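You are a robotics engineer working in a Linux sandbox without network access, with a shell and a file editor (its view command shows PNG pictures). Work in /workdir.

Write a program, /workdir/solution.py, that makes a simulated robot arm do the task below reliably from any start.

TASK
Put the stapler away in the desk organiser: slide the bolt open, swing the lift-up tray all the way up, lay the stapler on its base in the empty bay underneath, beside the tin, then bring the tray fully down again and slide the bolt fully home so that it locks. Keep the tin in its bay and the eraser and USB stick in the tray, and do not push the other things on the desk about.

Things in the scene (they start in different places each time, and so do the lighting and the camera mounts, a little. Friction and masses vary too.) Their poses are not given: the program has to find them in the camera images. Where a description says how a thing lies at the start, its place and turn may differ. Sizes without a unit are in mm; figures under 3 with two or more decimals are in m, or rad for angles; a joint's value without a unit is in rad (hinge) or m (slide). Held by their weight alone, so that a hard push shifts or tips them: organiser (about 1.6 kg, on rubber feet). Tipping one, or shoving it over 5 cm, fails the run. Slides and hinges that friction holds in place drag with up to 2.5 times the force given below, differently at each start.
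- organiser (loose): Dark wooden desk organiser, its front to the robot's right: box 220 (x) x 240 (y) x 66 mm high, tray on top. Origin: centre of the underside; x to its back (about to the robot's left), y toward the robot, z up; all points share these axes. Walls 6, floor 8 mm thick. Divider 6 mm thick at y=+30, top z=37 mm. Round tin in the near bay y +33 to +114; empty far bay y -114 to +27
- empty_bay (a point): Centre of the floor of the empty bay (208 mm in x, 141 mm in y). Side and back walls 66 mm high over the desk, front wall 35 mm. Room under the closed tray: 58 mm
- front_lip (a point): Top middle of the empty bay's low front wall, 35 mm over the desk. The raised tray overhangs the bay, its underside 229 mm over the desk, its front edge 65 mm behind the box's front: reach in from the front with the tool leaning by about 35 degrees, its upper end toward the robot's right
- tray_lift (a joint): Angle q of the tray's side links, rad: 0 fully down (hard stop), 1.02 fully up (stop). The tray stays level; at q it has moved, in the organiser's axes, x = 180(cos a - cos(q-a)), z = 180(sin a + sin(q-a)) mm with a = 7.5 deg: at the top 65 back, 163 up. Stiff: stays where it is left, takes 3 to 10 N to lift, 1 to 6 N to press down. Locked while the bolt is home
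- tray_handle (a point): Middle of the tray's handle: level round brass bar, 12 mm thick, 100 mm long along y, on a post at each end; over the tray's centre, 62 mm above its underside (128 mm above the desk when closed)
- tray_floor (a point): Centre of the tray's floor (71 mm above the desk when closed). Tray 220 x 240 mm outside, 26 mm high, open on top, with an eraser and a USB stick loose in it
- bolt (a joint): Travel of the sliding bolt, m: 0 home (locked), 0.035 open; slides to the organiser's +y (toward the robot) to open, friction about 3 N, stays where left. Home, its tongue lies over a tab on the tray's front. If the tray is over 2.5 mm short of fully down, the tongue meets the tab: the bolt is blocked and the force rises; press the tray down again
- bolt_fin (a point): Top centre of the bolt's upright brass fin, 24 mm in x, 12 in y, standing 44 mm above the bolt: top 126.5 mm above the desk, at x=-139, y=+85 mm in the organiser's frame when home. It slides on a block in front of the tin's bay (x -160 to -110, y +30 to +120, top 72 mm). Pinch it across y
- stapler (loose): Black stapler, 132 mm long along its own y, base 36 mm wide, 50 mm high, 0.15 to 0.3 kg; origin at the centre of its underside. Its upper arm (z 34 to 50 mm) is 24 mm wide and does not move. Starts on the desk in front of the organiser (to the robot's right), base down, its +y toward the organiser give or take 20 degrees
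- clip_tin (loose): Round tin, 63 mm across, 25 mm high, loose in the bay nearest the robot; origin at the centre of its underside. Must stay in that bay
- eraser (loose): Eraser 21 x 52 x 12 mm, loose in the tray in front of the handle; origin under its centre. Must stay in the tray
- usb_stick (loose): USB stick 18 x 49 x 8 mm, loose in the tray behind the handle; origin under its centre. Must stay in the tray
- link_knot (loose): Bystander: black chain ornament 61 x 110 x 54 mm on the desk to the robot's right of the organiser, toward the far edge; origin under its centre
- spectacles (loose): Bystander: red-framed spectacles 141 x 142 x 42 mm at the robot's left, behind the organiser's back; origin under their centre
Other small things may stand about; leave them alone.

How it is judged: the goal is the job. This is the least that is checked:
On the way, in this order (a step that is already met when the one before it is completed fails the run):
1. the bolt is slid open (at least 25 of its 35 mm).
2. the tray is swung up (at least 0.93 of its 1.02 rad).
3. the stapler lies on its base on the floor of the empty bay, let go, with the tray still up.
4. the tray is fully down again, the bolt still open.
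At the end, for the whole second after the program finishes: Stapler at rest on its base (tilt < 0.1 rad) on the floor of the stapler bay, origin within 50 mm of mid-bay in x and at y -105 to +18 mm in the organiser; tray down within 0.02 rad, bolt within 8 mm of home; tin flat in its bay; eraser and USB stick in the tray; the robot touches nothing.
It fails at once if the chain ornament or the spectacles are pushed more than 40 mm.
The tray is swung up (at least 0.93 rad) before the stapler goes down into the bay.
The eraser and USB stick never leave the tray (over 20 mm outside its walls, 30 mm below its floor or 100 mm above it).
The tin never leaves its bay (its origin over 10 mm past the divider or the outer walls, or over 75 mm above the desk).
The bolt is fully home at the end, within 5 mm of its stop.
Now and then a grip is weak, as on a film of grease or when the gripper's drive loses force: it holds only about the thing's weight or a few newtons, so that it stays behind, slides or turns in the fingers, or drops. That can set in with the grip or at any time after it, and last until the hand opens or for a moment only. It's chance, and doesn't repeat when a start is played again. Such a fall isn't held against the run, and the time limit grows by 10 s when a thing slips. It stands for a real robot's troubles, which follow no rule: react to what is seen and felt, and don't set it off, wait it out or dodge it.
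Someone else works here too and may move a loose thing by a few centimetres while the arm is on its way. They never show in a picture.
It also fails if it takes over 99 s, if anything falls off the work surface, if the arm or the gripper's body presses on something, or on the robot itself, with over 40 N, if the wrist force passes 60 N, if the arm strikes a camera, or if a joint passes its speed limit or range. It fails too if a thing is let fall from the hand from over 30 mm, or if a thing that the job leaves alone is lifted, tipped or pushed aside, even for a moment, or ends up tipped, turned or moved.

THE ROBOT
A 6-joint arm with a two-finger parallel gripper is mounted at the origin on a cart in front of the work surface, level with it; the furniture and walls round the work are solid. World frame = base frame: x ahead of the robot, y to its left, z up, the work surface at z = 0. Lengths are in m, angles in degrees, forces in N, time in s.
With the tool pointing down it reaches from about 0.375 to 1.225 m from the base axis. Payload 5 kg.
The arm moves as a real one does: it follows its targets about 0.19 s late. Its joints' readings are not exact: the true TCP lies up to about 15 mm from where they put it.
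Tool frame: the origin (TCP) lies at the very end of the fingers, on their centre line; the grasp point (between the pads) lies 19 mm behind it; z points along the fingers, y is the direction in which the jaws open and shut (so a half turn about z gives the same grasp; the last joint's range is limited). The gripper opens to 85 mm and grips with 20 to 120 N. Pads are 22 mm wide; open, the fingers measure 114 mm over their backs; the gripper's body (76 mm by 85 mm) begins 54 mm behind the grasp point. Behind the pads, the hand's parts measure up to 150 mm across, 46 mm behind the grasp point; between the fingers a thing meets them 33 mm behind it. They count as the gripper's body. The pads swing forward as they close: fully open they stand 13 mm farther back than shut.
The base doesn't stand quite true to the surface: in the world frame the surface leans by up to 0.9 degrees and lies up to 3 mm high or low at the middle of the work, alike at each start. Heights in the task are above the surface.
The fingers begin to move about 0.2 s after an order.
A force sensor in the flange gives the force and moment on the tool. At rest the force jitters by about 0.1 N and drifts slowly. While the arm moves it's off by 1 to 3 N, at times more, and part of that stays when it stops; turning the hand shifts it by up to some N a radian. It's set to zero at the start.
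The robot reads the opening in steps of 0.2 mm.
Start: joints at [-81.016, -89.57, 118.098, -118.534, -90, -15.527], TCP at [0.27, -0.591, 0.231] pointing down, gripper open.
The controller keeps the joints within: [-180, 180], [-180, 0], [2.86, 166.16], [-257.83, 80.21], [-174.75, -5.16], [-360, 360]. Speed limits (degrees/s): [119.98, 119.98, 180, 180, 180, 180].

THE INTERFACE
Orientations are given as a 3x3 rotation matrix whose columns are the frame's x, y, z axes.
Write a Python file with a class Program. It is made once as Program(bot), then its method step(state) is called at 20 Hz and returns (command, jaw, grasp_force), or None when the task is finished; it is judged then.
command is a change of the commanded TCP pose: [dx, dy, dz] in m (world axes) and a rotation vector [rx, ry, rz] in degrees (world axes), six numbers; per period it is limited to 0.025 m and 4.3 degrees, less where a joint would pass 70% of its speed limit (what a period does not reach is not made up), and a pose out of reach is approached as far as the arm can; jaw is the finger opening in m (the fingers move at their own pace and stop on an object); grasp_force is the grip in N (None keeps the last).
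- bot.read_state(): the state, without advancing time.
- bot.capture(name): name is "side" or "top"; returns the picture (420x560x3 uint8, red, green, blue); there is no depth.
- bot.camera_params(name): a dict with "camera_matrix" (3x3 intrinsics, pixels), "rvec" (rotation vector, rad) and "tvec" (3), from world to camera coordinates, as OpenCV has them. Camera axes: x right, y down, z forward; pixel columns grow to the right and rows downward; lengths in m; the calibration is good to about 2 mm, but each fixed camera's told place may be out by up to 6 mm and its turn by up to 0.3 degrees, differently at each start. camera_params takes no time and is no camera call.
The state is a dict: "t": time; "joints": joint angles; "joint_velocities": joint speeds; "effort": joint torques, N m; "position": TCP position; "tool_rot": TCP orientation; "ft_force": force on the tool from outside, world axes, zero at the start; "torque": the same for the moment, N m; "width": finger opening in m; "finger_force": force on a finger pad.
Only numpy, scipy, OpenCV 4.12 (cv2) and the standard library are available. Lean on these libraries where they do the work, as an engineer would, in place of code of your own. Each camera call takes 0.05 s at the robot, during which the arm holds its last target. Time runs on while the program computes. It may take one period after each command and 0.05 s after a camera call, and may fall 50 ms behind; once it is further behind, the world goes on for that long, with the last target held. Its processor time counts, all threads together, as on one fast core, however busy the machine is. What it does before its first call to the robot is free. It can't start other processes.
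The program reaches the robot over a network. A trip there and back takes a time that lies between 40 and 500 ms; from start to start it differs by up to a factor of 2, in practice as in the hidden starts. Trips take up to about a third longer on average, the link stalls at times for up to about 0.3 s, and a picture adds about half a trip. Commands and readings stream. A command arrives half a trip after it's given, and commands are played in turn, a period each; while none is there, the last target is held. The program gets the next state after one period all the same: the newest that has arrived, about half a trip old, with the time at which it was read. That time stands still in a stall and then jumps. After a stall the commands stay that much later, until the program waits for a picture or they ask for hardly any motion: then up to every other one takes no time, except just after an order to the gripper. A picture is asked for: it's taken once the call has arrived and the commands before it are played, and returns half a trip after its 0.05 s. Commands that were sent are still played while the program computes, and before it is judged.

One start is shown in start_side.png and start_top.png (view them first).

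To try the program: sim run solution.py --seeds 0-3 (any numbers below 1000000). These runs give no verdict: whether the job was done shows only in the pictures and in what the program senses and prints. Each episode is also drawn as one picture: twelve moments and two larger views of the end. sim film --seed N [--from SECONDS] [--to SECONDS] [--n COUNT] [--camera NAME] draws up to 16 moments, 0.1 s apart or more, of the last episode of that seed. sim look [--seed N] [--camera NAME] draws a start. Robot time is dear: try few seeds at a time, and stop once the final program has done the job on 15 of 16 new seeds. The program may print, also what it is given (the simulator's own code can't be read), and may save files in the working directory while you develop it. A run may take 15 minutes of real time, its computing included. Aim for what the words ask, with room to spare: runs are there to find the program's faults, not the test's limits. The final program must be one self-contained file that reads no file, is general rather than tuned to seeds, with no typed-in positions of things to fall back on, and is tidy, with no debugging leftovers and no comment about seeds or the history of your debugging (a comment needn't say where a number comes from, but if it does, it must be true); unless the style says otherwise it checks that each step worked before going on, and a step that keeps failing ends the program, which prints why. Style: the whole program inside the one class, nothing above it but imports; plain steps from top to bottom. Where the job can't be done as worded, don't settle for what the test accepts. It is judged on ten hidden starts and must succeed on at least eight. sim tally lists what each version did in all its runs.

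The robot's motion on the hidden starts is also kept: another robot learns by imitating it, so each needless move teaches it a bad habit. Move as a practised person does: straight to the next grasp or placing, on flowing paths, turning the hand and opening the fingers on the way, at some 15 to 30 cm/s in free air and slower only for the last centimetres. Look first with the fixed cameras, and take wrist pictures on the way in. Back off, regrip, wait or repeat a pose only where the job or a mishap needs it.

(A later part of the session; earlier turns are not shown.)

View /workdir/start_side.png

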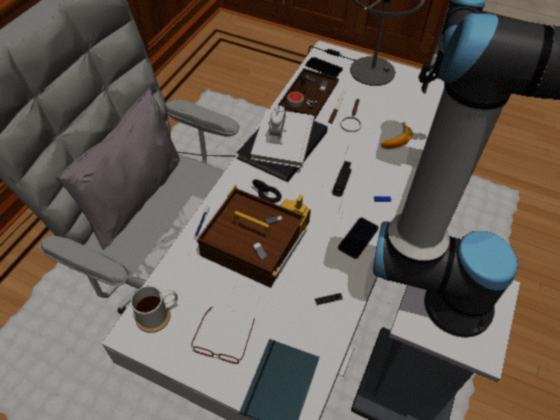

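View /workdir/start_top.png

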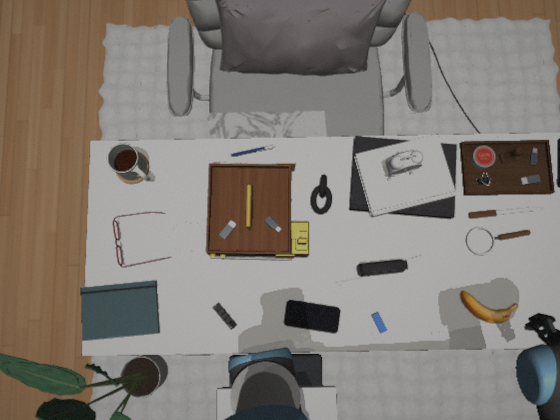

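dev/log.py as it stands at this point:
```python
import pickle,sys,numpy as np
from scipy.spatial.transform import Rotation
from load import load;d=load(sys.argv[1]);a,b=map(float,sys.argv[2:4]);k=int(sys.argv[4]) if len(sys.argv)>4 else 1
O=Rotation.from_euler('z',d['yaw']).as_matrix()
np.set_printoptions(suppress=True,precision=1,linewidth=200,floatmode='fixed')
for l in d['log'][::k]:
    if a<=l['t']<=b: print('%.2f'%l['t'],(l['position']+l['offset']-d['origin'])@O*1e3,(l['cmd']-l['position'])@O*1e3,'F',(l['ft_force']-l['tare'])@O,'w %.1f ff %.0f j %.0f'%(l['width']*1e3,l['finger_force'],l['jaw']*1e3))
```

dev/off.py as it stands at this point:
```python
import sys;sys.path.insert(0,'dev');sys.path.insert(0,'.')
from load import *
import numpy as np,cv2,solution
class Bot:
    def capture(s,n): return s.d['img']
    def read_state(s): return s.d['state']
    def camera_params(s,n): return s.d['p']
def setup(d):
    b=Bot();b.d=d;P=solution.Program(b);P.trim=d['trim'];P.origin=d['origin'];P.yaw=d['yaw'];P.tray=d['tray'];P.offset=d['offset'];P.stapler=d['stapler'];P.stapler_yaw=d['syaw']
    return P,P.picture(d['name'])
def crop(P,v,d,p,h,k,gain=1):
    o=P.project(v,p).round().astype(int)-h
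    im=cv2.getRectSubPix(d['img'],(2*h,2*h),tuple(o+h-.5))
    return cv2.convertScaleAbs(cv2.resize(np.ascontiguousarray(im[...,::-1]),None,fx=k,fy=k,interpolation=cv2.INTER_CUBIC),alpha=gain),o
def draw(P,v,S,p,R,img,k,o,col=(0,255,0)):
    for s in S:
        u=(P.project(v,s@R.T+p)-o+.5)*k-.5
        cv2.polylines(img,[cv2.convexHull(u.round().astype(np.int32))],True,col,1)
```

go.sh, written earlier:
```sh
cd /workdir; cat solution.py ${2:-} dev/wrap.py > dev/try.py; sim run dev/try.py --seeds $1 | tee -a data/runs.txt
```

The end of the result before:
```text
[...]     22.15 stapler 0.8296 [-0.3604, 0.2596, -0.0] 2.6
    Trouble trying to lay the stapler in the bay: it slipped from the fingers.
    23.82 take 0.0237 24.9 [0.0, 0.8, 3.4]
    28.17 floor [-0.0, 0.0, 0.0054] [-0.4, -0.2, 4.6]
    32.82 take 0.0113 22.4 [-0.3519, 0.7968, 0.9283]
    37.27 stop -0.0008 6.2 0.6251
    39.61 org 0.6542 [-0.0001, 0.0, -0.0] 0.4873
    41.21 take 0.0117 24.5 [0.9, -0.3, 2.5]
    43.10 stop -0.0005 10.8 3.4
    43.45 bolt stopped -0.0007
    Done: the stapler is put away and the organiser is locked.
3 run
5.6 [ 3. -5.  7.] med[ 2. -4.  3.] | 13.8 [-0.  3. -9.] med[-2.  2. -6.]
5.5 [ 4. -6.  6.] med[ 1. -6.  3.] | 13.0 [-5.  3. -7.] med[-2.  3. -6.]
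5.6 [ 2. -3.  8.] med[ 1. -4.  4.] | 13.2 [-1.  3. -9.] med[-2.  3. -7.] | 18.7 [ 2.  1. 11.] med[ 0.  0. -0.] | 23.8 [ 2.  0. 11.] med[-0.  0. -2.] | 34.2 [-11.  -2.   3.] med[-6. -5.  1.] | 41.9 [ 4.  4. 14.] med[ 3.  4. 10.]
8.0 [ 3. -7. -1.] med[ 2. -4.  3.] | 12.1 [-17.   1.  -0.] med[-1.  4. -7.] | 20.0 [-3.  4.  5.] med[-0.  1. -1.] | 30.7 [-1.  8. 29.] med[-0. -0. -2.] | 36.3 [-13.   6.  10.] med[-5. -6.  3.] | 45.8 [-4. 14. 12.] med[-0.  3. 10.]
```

```bash
cd /workdir; grep -E "^seed [1789]|(cap|hand) (side|top)" data/runs.txt | tail -44; python3 dev/log.py data/r_222509375.pkl 18.8 23 2; echo;  python3 dev/log.py data/r_222594724.pkl 18.7 20 2; echo; python3 dev/log.py data/r_222594825.pkl 19.5 22 2;echo; python3 dev/log.py data/r_222594805.pkl 18.5 20.3 1
```

```text
seed 1: stopped at 22.54 s: the force at the wrist passed 60 N (22.54 s, 0.05 s of it while the program computed)
    3.31 cap side 0.7108 [2.2, 3.8]
    3.31 hand side 0.3904 [2.3, 3.6]
    3.31 cap top 0.8888 [-4.1, 3.8]
    17.33 cap side 0.5985 [-0.3, -1.2]
    17.33 hand side 0.5069 [-1.4, 0.6]
    17.33 cap top 0.6655 [-2.0, -2.0]
    17.33 hand top 0.4705 [-2.4, -0.7]
seed 1 drawn, picture: /workdir/pics/film_28_1.png
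seed 7: ran (48.24 s, 0.12 s of it while the program computed)
    3.40 cap side 0.7094 [0.6423, 0.1907]
    3.40 hand side 0.4209 [1.3, -0.2]
    3.40 cap top 0.9331 [-0.4, 1.4]
    18.36 cap side 0.5056 [-1.4, -1.9]
    18.36 hand side 0.3998 [-2.1, 0.2]
    18.36 cap top 0.6057 [-3.4, -2.0]
    18.36 hand top 0.407 [-3.2, -1.6]
    24.48 cap side 0.5373 [0.8216, -0.7682]
    24.48 hand side 0.3735 [0.7079, 0.4718]
    24.48 cap top 0.6412 [0.1466, 0.6107]
    24.48 hand top 0.4251 [0.4058, 0.739]
seed 8: ran (20.87 s, 0.06 s of it while the program computed)
    3.09 cap side 0.7012 [1.8, -0.1]
    3.09 hand side 0.5242 [2.1, 0.1]
    3.09 cap top 0.8629 [1.0, 1.2]
    17.66 cap side 0.4989 [-1.1, -1.0]
    17.66 hand side 0.5414 [-0.978, 0.4171]
    17.66 cap top 0.5877 [-2.0, -1.5]
    17.66 hand top 0.5847 [-2.5, -0.8]
seed 9: ran (45.51 s, 0.13 s of it while the program computed)
    3.18 cap side 0.7127 [-2.0, 1.7]
    3.18 hand side 0.4743 [-0.8, 1.2]
    3.18 cap top 0.8662 [-1.8, -1.8]
    16.91 cap side 0.5368 [-2.2, -1.8]
    16.91 hand side 0.5443 [-2.3, -0.3]
    16.91 cap top 0.6441 [-1.6, -1.8]
    16.91 hand top 0.4988 [-1.6, -1.1]
    22.15 cap side 0.4879 [-0.1, -1.6]
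    22.15 hand side 0.5494 [-0.9212, 0.2233]
    22.15 cap top 0.6386 [0.2047, 0.4388]
    22.15 hand top 0.5409 [0.0743, 0.6656]
seed 7 drawn, picture: /workdir/pics/film_31_7.png
seed 8 drawn, picture: /workdir/pics/film_31_8.png
seed 9 drawn, picture: /workdir/pics/film_31_9.png
18.83 [-216.1  182.5   23.4] [ 0.2 -0.1 -0.3] F [0.0 0.0 0.0] w 49.9 ff 0 j 0
18.93 [-216.0  182.4   23.2] [ 0.1 -0.0 -0.1] F [-0.5 -0.3  0.3] w 38.0 ff 0 j 0
19.03 [-216.0  182.4   23.2] [ 0.1  0.0 -0.1] F [ 2.6  0.7 10.4] w 23.7 ff 26 j 0
19.13 [-216.0  182.4   23.2] [-0.2  0.1  0.7] F [-0.3  0.0  3.4] w 23.7 ff 25 j 0
19.23 [-216.0  182.4   23.2] [-1.8  0.1  5.4] F [-0.6  0.3  3.1] w 23.7 ff 25 j 0
19.33 [-216.0  182.4   23.3] [-5.4  0.2 15.8] F [-0.8 -0.6 -1.6] w 23.7 ff 25 j 0
19.43 [-216.2  182.6   24.2] [-10.2   0.2  29.1] F [-0.2 -0.2 -3.5] w 23.7 ff 24 j 0
19.53 [-217.6  182.6   28.4] [-14.1   0.3  40.1] F [-0.3 -0.3 -4.5] w 23.7 ff 24 j 0
19.63 [-220.5  182.7   36.9] [-15.4  -0.4  45.9] F [ 0.4  0.2 -4.1] w 23.7 ff 24 j 0
19.73 [-224.9  182.8   49.2] [-10.7  -5.1  44.2] F [-0.2  0.2 -3.5] w 23.7 ff 24 j 0
19.83 [-229.8  182.8   63.2] [  1.3 -15.6  35.2] F [-0.3 -0.9 -3.4] w 23.7 ff 24 j 0
19.93 [-233.7  181.7   76.9] [ 16.9 -29.1  22.6] F [-0.7  0.5 -3.0] w 23.7 ff 24 j 0
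20.03 [-234.1  177.6   87.9] [ 30.0 -40.4  11.8] F [-0.9  1.4 -2.4] w 23.7 ff 24 j 0
20.13 [-229.2  168.9   94.6] [ 37.8 -47.1   5.4] F [-0.2  1.4 -2.0] w 23.7 ff 24 j 0
20.23 [-219.9  156.4   97.7] [ 41.2 -50.1   2.6] F [ 1.1 -0.3 -2.8] w 23.7 ff 24 j 0
20.33 [-208.4  142.1   99.0] [ 42.5 -51.3   1.6] F [-0.4  0.0 -3.2] w 23.7 ff 24 j 0
20.43 [-196.8  127.0   99.8] [ 43.6 -51.5   1.1] F [-6.6  1.0 -4.2] w 23.7 ff 25 j 0
20.53 [-184.2  111.7  100.2] [ 43.7 -51.7   1.0] F [-7.3  1.4 -1.9] w 23.7 ff 25 j 0
20.63 [-171.6   96.3  100.5] [ 43.8 -51.7   0.9] F [-8.6  2.5 -2.4] w 23.7 ff 25 j 0
20.73 [-158.9   80.9  100.8] [ 43.8 -51.7   0.9] F [-7.8  1.6 -2.2] w 23.7 ff 25 j 0
20.83 [-145.6   65.6  101.0] [ 43.2 -51.8   1.1] F [-0.8  0.0 -2.7] w 23.7 ff 24 j 0
20.93 [-132.8   50.1  101.2] [ 43.1 -51.9   1.1] F [-1.0 -0.7 -3.1] w 23.7 ff 24 j 0
21.03 [-120.1   34.7  101.5] [ 43.1 -51.7   1.0] F [ 0.1 -0.3 -3.4] w 23.7 ff 24 j 0
21.13 [-107.4   19.3  101.8] [ 42.8 -49.3   0.2] F [ 0.8 -0.4 -3.7] w 23.7 ff 24 j 0
21.23 [-94.7   3.9 102.0] [ 41.9 -41.5  -2.4] F [ 0.3  0.6 -3.6] w 23.7 ff 24 j 0
21.33 [-82.0 -11.1 102.2] [ 40.5 -28.8  -6.7] F [ 0.2 -1.1 -3.1] w 23.7 ff 24 j 0
21.43 [-69.5 -24.1 101.7] [ 39.0 -16.0 -11.1] F [-0.3 -1.8 -2.4] w 23.7 ff 24 j 0
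21.53 [-57.5 -33.0  99.7] [ 37.3  -7.2 -14.1] F [ 0.4 -1.2 -2.0] w 23.7 ff 24 j 0
21.63 [-45.9 -37.4  96.2] [ 33.5  -2.8 -16.2] F [-0.5 -1.8 -2.7] w 23.7 ff 24 j 0
21.73 [-34.7 -39.2  91.9] [ 26.1  -1.1 -18.1] F [-0.9 -1.4 -1.4] w 23.7 ff 24 j 0
21.83 [-24.4 -39.8  87.0] [ 16.5  -0.6 -20.1] F [ 0.4 -1.3 -1.6] w 23.7 ff 24 j 0
21.93 [-16.3 -40.1  81.6] [  8.5  -0.4 -21.8] F [ 0.6 -1.1 -3.2] w 23.7 ff 24 j 0
22.03 [-11.3 -40.2  75.6] [  3.5  -0.4 -22.7] F [ 0.8 -1.3 -3.2] w 23.7 ff 24 j 0
22.13 [ -9.0 -40.3  69.0] [  1.3  -0.4 -22.4] F [ 0.6 -1.4 -3.2] w 23.7 ff 24 j 0
22.23 [ -8.2 -40.3  62.2] [  0.5  -0.4 -19.8] F [ 0.0 -2.0 -2.5] w 23.7 ff 24 j 0
22.33 [ -7.8 -40.9  55.8] [  0.1   0.2 -15.2] F [ 6.3 -1.4 12.4] w 23.7 ff 26 j 0
22.43 [ -7.5 -41.0  49.8] [0.0 0.0 0.0] F [ 4.7  3.5 44.1] w 23.7 ff 30 j 0

18.77 [-389.7  170.8   34.9] [  9.2  -5.9 -12.8] F [-0.7 -0.3 -0.7] w 49.9 ff 0 j 50
18.87 [-385.4  168.0   28.9] [ 5.1 -3.2 -7.0] F [ 0.2 -0.1 -0.3] w 49.9 ff 0 j 50
18.97 [-382.4  166.2   24.8] [ 2.1 -1.4 -3.0] F [0.0 0.0 0.0] w 49.9 ff 0 j 0
19.07 [-381.1  165.3   22.9] [ 0.7 -0.6 -1.1] F [0.0 0.0 0.0] w 49.9 ff 0 j 0
19.17 [-380.6  164.9   22.2] [ 0.2 -0.2 -0.4] F [0.0 0.0 0.0] w 49.9 ff 0 j 0
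19.27 [-380.4  164.8   21.9] [ 0.1 -0.1 -0.1] F [ 0.3 -0.3 -0.4] w 38.0 ff 0 j 0
19.37 [-380.7  164.6   22.0] [ 0.3  0.2 -0.2] F [-0.2 -1.1 13.4] w 29.0 ff 32 j 0
19.47 [-380.9  164.4   22.5] [0.0 0.0 0.0] F [ 3.8  4.9 30.0] w 27.8 ff 44 j 0

19.52 [-454.6  120.1   30.5] [ 6.8  2.6 -9.5] F [ 0.9  0.6 -1.1] w 49.9 ff 0 j 50
19.62 [-451.0  121.5   25.5] [ 3.2  1.2 -4.5] F [0.0 0.0 0.0] w 49.9 ff 0 j 0
19.72 [-448.9  122.3   22.7] [ 1.1  0.4 -1.7] F [0.0 0.0 0.0] w 49.9 ff 0 j 0
19.82 [-448.1  122.6   21.6] [ 0.4  0.1 -0.6] F [0.0 0.0 0.0] w 49.9 ff 0 j 0
19.92 [-447.9  122.6   21.2] [ 0.1  0.0 -0.2] F [0.1 0.5 0.1] w 43.0 ff 0 j 0
20.02 [-447.9  122.6   21.2] [ 0.1  0.1 -0.2] F [-0.0  0.9  5.5] w 35.0 ff 21 j 0
20.12 [-447.8  122.6   21.2] [0.1 0.1 0.7] F [0.1 0.9 5.9] w 35.0 ff 21 j 0
20.22 [-447.8  122.6   21.2] [0.0 0.1 5.6] F [0.1 0.9 5.8] w 35.0 ff 21 j 0
20.32 [-447.8  122.6   21.3] [-0.1  0.2 16.6] F [-0.4  0.3 -0.3] w 35.0 ff 21 j 0
20.42 [-447.7  122.8   22.7] [-0.4  0.2 30.3] F [ 0.4  0.7 -2.5] w 35.0 ff 21 j 0
20.52 [-447.7  122.9   27.8] [-0.6  0.2 41.2] F [-0.3  0.6 -2.9] w 35.0 ff 21 j 0
20.62 [-447.8  123.0   37.6] [-0.3  0.0 47.0] F [-1.1  0.2 -3.5] w 35.0 ff 21 j 0
20.72 [-448.1  123.0   51.1] [ 3.7 -2.5 46.6] F [-0.4  1.0 -2.9] w 35.0 ff 21 j 0
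20.82 [-448.2  123.0   66.1] [14.7 -9.8 39.0] F [ 0.1  0.1 -1.4] w 35.0 ff 21 j 0
20.92 [-447.4  122.3   81.0] [ 31.2 -20.8  26.4] F [-0.3  1.3 -1.6] w 35.0 ff 21 j 0
21.02 [-443.2  119.3   93.4] [ 46.7 -31.1  14.5] F [-0.4  1.0 -2.2] w 35.0 ff 21 j 0
21.12 [-433.2  112.4  101.4] [ 56.6 -37.7   6.8] F [-1.1  1.0 -1.4] w 34.7 ff 20 j 0
21.22 [-417.9  102.1  105.4] [ 61.2 -40.7   3.2] F [ 0.3  2.2 -2.0] w 29.4 ff 3 j 0
21.32 [-399.7   89.9  106.9] [ 43.0 -28.6   1.6] F [-0.5  0.6  0.4] w 25.3 ff 20 j 60
21.42 [-380.5   76.9  107.7] [ 23.7 -15.6   0.9] F [0.8 0.4 1.0] w 25.3 ff 20 j 60
21.52 [-366.0   67.5  108.1] [ 9.2 -6.2  0.4] F [1.4 0.2 0.6] w 25.3 ff 20 j 60
21.62 [-359.9   63.5  108.4] [ 3.0 -2.3  0.3] F [-0.3  0.4  1.8] w 32.4 ff 0 j 60
21.72 [-357.8   62.1  108.5] [-0.9 -1.2  2.6] F [-0.4  0.6  2.7] w 47.4 ff 0 j 60
21.82 [-357.1   61.6  108.6] [-7.7 -1.9 10.4] F [-0.4  0.3  2.5] w 59.8 ff 0 j 60
21.92 [-357.3   61.4  109.2] [-19.7  -2.5  21.1] F [0.3 0.5 2.2] w 60.0 ff 0 j 60

18.52 [-352.1  258.2   21.2] [ 0.1 -0.0 -0.2] F [-0.1  0.1  0.3] w 45.3 ff 0 j 0
18.57 [-352.1  258.2   21.2] [ 0.1 -0.0 -0.1] F [ 0.2 -0.1  0.6] w 38.0 ff 0 j 0
18.62 [-352.0  258.2   21.1] [ 0.1 -0.0 -0.1] F [-0.2 -0.0  0.4] w 30.6 ff 0 j 0
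18.68 [-352.0  258.2   21.1] [ 0.1  0.0 -0.1] F [ 1.9  0.7 11.3] w 23.7 ff 26 j 0
18.73 [-352.1  258.2   21.1] [0.1 0.0 0.1] F [0.2 0.5 3.8] w 23.7 ff 25 j 0
18.77 [-352.1  258.2   21.1] [0.1 0.0 0.8] F [0.4 0.5 3.9] w 23.7 ff 25 j 0
18.82 [-352.1  258.2   21.1] [0.1 0.0 2.5] F [0.3 0.4 3.7] w 23.7 ff 25 j 0
18.88 [-352.1  258.2   21.1] [0.0 0.1 5.7] F [0.2 0.0 1.9] w 23.7 ff 25 j 0
18.93 [-352.0  258.2   21.2] [-0.0  0.1 10.5] F [ 0.3 -0.1 -0.6] w 23.9 ff 14 j 0
18.98 [-351.9  258.2   21.5] [-0.2  0.1 16.4] F [ 0.4  0.2 -0.2] w 23.9 ff 8 j 0
19.02 [-351.9  258.3   22.3] [-0.3  0.2 22.9] F [ 0.1  0.2 -0.3] w 23.9 ff 8 j 0
19.07 [-351.9  258.3   23.9] [-0.4  0.2 29.1] F [-0.4 -0.5 -1.1] w 23.9 ff 7 j 0
19.12 [-351.9  258.4   26.7] [-0.4  0.3 34.3] F [ 0.0 -0.1 -1.5] w 23.9 ff 7 j 0
19.18 [-351.9  258.4   30.6] [-0.5  0.3 38.4] F [-0.7  1.5 -1.0] w 23.9 ff 6 j 0
19.23 [-352.0  258.4   35.8] [-0.5  0.3 41.2] F [-0.5  1.3 -0.9] w 23.9 ff 5 j 0
19.27 [-352.1  258.5   41.9] [-0.2 -0.0 42.8] F [0.4 0.6 0.2] w 23.9 ff 4 j 0
19.32 [-352.2  258.5   48.8] [ 0.5 -1.3 43.0] F [ 1.1 -0.0  0.1] w 23.7 ff 6 j 0
19.38 [-352.4  258.6   56.1] [ 2.0 -4.1 41.6] F [ 0.0  0.4 -0.6] w 23.2 ff 7 j 0
19.42 [-352.5  258.6   62.4] [ 4.4 -8.9 39.8] F [ 0.7 -0.3  0.8] w 17.7 ff 0 j 0
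19.48 [-352.5  258.4   71.3] [ 4.4 -8.7 30.9] F [0.0 0.0 0.0] w 8.5 ff 0 j 60
19.52 [-352.3  257.8   78.7] [ 4.3 -8.2 23.5] F [ 0.2  0.6 -0.6] w 0.9 ff 0 j 60
19.57 [-351.7  256.5   85.6] [ 3.7 -6.8 16.5] F [-0.9  1.9 -0.4] w 0.0 ff 0 j 60
19.62 [-350.8  254.4   91.5] [ 2.8 -4.8 10.7] F [0.6 1.8 0.7] w 0.0 ff 0 j 60
19.68 [-350.0  252.6   95.7] [ 1.9 -3.0  6.5] F [0.7 0.3 0.2] w 0.0 ff 0 j 60
19.73 [-349.3  251.4   98.3] [ 1.3 -1.8  3.8] F [0.3 0.5 0.2] w 0.0 ff 0 j 60
19.77 [-348.9  250.7   99.9] [ 0.8 -1.0  2.2] F [0.4 0.3 0.1] w 4.8 ff 0 j 60
19.82 [-348.5  250.3  100.9] [ 0.4 -0.6  1.4] F [ 0.4  0.3 -0.1] w 12.0 ff 0 j 60
19.88 [-348.4  250.0  101.4] [-0.4 -0.4  1.6] F [ 0.1  0.6 -0.5] w 19.6 ff 0 j 60
19.93 [-348.2  249.9  101.7] [-1.8 -0.3  3.0] F [-0.1  0.7 -0.7] w 27.1 ff 0 j 60
19.98 [-348.2  249.8  101.9] [-4.3 -0.3  6.0] F [ 0.6  0.9 -0.6] w 34.5 ff 0 j 60
20.02 [-348.2  249.7  102.1] [-8.1 -0.3 10.5] F [ 0.4  0.8 -1.3] w 42.1 ff 0 j 60
20.07 [-348.4  249.7  102.5] [-13.3  -0.3  15.8] F [ 0.4  0.7 -0.8] w 49.5 ff 0 j 60
20.12 [-349.0  249.7  103.3] [-19.8  -0.2  20.9] F [ 1.0  0.7 -1.6] w 56.8 ff 0 j 60
20.18 [-350.2  249.7  105.0] [-27.4   0.3  24.8] F [ 1.3 -0.1 -1.1] w 59.8 ff 0 j 60
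20.23 [-352.3  249.6  107.7] [-35.7   1.0  26.7] F [ 1.0  0.7 -1.2] w 60.0 ff 0 j 60
20.27 [-355.6  249.6  111.4] [-44.0   2.0  26.5] F [ 1.5  0.2 -1.3] w 60.0 ff 0 j 60
```

```bash
cd /workdir; cat > dev/exp3.py <<'E'

B0=Program
class Program(B0):
    def touch(s):
        for i in range(5): yield np.zeros(6)
        s.tare=s.state['ft_force']
        while s.force()[2]<2: yield s.command(s.pos-[0,0,.0003],s.rot)
        p=s.state['position']+s.offset
        yield s.command(s.state['position']+[0,0,.002],s.rot)
        return p
    def run(s):
        s.pos,s.rot=s.state['position'],s.state['tool_rot'];s.survey()
        R=s.axes()@s.DOWN
        yield from s.move((s.place(s.FIN_GRIP+[0,0,.06]),R,.27))
        s.find_hand(s.picture('side'),s.picture('top'));s.jaw=0.
        yield from s.move((s.place([0,0,.17]),R,.27),(s.place([0,0,.143]),R,.1))
        p=yield from s.touch()
        s.note('TOUCH handle',(s.local(p)[2]-.134)*1e3,'raw',(p-s.offset)*1e3)
        s.way_out=[(s.place([0,0,.2]),R,.27),(s.place([-.2,.05,.2]),R,.27)]
        yield from s.come_to_stapler()
        side=s.picture('side');sc,u=s.match(side,s.stapler_parts(),s.stapler,s.DESK@s.turn(s.stapler_yaw),6)
        s.note('TOUCH stereo',sc,(s.on_plane(side,u,s.stapler)-s.stapler)*1e3,s.stapler*1e3)
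        g,H=s.stapler_grip();s.jaw=0.
        q=s.stapler+s.turn(s.stapler_yaw)@[-.085,0,0]
        yield from s.move((q+[0,0,.08],H,.2),(q+[0,0,.025],H,.1))
        p=yield from s.touch()
        s.note('TOUCH desk',(s.local(p)[2]-.0066)*1e3,'raw',(p-s.offset)*1e3-[0,0,6.6])
E
(bash dev/go.sh 0-1 dev/exp3.py;bash dev/go.sh 6-9 dev/exp3.py) | grep -E "^seed.*(ran|stop)|TOUCH|offset|Trace|Error"
```

```bash
cd /workdir; python3 - <<'E'
import pickle,glob,cv2,numpy as np
for f in sorted(glob.glob('data/p_*'))[:8]:
    d=pickle.load(open(f,'rb'));a=cv2.GaussianBlur(d['top'].astype(np.float32),(0,0),.8)
    # desk far edge and near edge
    out=[]
    g=a[...,2];gy=cv2.Sobel(g,cv2.CV_32F,0,1)
    import sys;sys.path.insert(0,'dev')
    for name,(r0,r1),sg in(('near',(335,375),-1),):
        xs=np.arange(100,520);ys=[]
        for x in xs:
            c=sg*gy[r0:r1,x];k=np.clip(c.argmax(),1,len(c)-2);ys.append(r0+k+.5*(c[k-1]-c[k+1])/(c[k-1]-2*c[k]+c[k+1]-1e-6))
        ys=np.array(ys);best=None;rng=np.random.default_rng(0)
        for _ in range(500):
            i=rng.choice(len(xs),2,False);m=np.abs(np.polyval(np.polyfit(xs[i],ys[i],1),xs)-ys)<1.2
            if best is None or m.sum()>best.sum():best=m
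        c=np.polyfit(xs[best]-271,ys[best],2);print(best.sum(),xs[best].min(),xs[best].max(),c,'k1',c[0]*512.7**2/(c[2]-218))
E
```

```text
seed 0: stopped at 9.57 s: the arm or the gripper's body pressed on something with over 40 N (gripper body on book_white_c3) (9.57 s, 0.07 s of it while the program computed)
    3.16 offset [0.0006, 0.0011, -0.0017]
    5.40 TOUCH handle 6.6 raw [559.3, 78.5, 142.7]
    8.04 offset [0.0008, 0.0049, -0.0024]
    8.26 TOUCH stereo 0.7139 [3.2, 0.4, 0.0] [523.6, -184.0, -2.7]
seed 1: ran (14.68 s, 0.05 s of it while the program computed)
    3.31 offset [-0.0092, 0.0061, -0.0055]
    6.16 TOUCH handle 3.3 raw [641.5, 32.2, 144.0]
    8.93 offset [-0.0071, 0.013, -0.0016]
    9.18 TOUCH stereo 0.662 [0.6338, 0.3862, 0.0102] [491.0, -210.6, -2.7]
    13.28 TOUCH desk 5.7 raw [503.6, -308.4, 3.7]
seed 6: ran (12.5 s)
    3.25 offset [-0.0056, -0.0015, 0.0023]
    5.05 TOUCH handle 9.2 raw [548.1, 62.4, 141.3]
    7.72 offset [-0.0029, 0.0037, 0.0043]
    7.94 TOUCH stereo 0.7544 [-0.5571, 0.2246, -0.0033] [440.4, -207.6, -3.3]
    11.09 TOUCH desk 11.3 raw [448.1, -296.2, 2.9]
seed 7: ran (12.45 s)
    3.35 offset [-0.0047, -0.0014, 0.0042]
    5.15 TOUCH handle 9.4 raw [588.9, 104.1, 140.6]
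    8.43 offset [0.0009, 0.009, 0.0063]
    8.61 TOUCH stereo 0.4777 [0.3, -3.8, -0.0] [420.9, -335.5, -4.6]
    11.06 TOUCH desk 15.2 raw [442.8, -426.4, 3.7]
seed 8: ran (13.32 s)
    3.09 offset [-0.0049, -0.0019, -0.0002]
    5.14 TOUCH handle 7.7 raw [523.9, 98.4, 142.3]
    8.28 offset [-0.002, 0.0046, 0.0008]
    8.41 TOUCH stereo 0.6582 [4.0, 0.1, 0.0] [395.8, -304.3, -4.8]
    11.96 TOUCH desk 8.7 raw [366.0, -387.8, 2.0]
seed 9: ran (13.67 s)
    3.18 offset [0.0019, 0.0027, -0.0034]
    5.69 TOUCH handle 5.2 raw [617.6, 73.9, 143.5]
    8.72 offset [0.0065, 0.0085, 0.0009]
    8.87 TOUCH stereo 0.6731 [3.4, -1.5, 0.0] [401.6, -305.2, -5.1]
    12.32 TOUCH desk 9.5 raw [408.0, -397.8, 2.9]
```

```text
221 130 463 [3.79220342e-05 3.63365261e-03 3.50318352e+02] k1 0.07533524013278906
280 124 502 [ 1.35357625e-06 -2.21365766e-02  3.40147359e+02] k1 0.0029128980026217805
239 134 505 [ 9.74811904e-06 -1.38193252e-02  3.42463403e+02] k1 0.02058760308616702
216 120 518 [ 1.84405608e-05 -3.03861422e-02  3.41546407e+02] k1 0.03923472730105952
212 138 511 [ 6.10237539e-06 -1.81831235e-02  3.46179658e+02] k1 0.012514296672916873
273 100 433 [-7.95023221e-06 -3.18388803e-02  3.56195698e+02] k1 -0.01512209369045246
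253 133 506 [-6.99349157e-06  2.17294223e-02  3.41198143e+02] k1 -0.01492163903769861
259 115 500 [-1.74429317e-05 -2.49701769e-02  3.42672978e+02] k1 -0.03677678693792511
```

```bash
cd /workdir; cat > dev/bias.py <<'E'
from off import *
import glob
np.set_printoptions(precision=1,suppress=True,linewidth=200)
seen={}
for f in sorted(glob.glob('data/r_*')):
    D=load(f)
    if len(D['shots'])>=4: seen[tuple(D['shots'][0]['p']['tvec'].round(4))]=D
def tri(P,vs,us):
    p=np.array([.55,0,.1])
    for _ in range(4):
        p=p+np.linalg.lstsq(np.vstack([P.pixel_rates(v,p) for v in vs]),np.concatenate([u-P.project(v,p) for v,u in zip(vs,us)]),rcond=None)[0]
    return p
R=[];B=[]
for D in seen.values():
    sh=D['shots'];Z={'top':np.zeros(2),'side':np.zeros(2)}
    vs=[]
    for d in sh[:4]:
        d['trim']=Z;P,v=setup(d);vs.append(v)
    o=sh[2]['origin'];P.origin=o;P.yaw=sh[2]['yaw'];P.tray=0
    r=[]
    for parts in (P.organiser_parts(),P.organiser_parts()[:1],P.organiser_parts()[1:],[('brass',[P.box((-159,-110),(31,119),(70,72)),P.box((-150,-128),(80,90),(72,126))],P.tray_shape(0))]):
        r.append(tri(P,vs[:2],[P.match(v,parts,o,P.axes(),10)[1] for v in vs[:2]])[2])
    s=sh[2]['stapler'];r.append(tri(P,vs[:2],[P.match(v,P.stapler_parts(),s,P.turn(sh[2]['syaw']),10)[1] for v in vs[:2]])[2])
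    P.offset=np.zeros(3);P.find_hand(vs[2],vs[3])
    R.append(np.r_[r,P.offset]*1e3)
    sc,u=P.match(vs[1],P.organiser_parts(),o,P.axes(),10)
    im,oo=crop(P,vs[1],sh[1],P.on_plane(vs[1],u,o)+[0,0,.06],62,6,1.3);draw(P,vs[1],P.organiser_shape()+P.handle_shape(0),P.on_plane(vs[1],u,o),P.axes(),im,6,oo);B.append(im)
R=np.array(R);print('org body handle block stapler | offset');print(R);print(R.mean(0));print((R-R[:,2:3]).mean(0),(R-R[:,2:3]).std(0));print((R-R[:,7:]).std(0))
cv2.imwrite('pics/t.png',np.vstack([np.hstack(B[:2]),np.hstack(B[6:8])]))
E
python3 dev/bias.py
```

View /workdir/pics/t.png

```text
org body handle block stapler | offset
[[-16.9 -17.4 -13.2 -20.4 -25.5  -5.9   1.  -13.6]
 [ 16.8  16.4  17.6  17.9   9.4 -10.8   5.3   5. ]
 [-12.9 -13.3  -9.2  -9.1 -23.2   2.7   2.6  -9.9]
 [ -1.5  -2.8   1.6  -0.2  -6.   -6.3   3.5  -1. ]
 [  1.4   0.6   4.    2.3  -4.5  -4.6  -3.6   1. ]
 [ -0.9  -3.3   0.9  -2.3  -1.6  -5.8   0.9  -0.3]
 [ -5.4  -6.   -5.   -7.3 -12.5  -3.7  -0.4  -2.3]
 [ 13.4  12.3  17.   12.4  13.4  -8.5  -3.5   8.1]
 [-19.2 -19.9 -17.5 -18.3 -28.9  -1.5   3.4 -16.5]
 [ -5.8  -7.3  -3.9  -4.9 -10.2  -4.9  -0.7  -0.6]]
[-3.1 -4.1 -0.8 -3.  -9.  -4.9  0.9 -3. ]
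[-2.3 -3.3  0.  -2.2 -8.2 -4.1  1.7 -2.2] [ 1.2  1.3  0.   2.2  3.4 13.9 11.9  4.8]
[ 4.8  5.   4.8  5.3  6.5 10.2  8.9  0. ]
```

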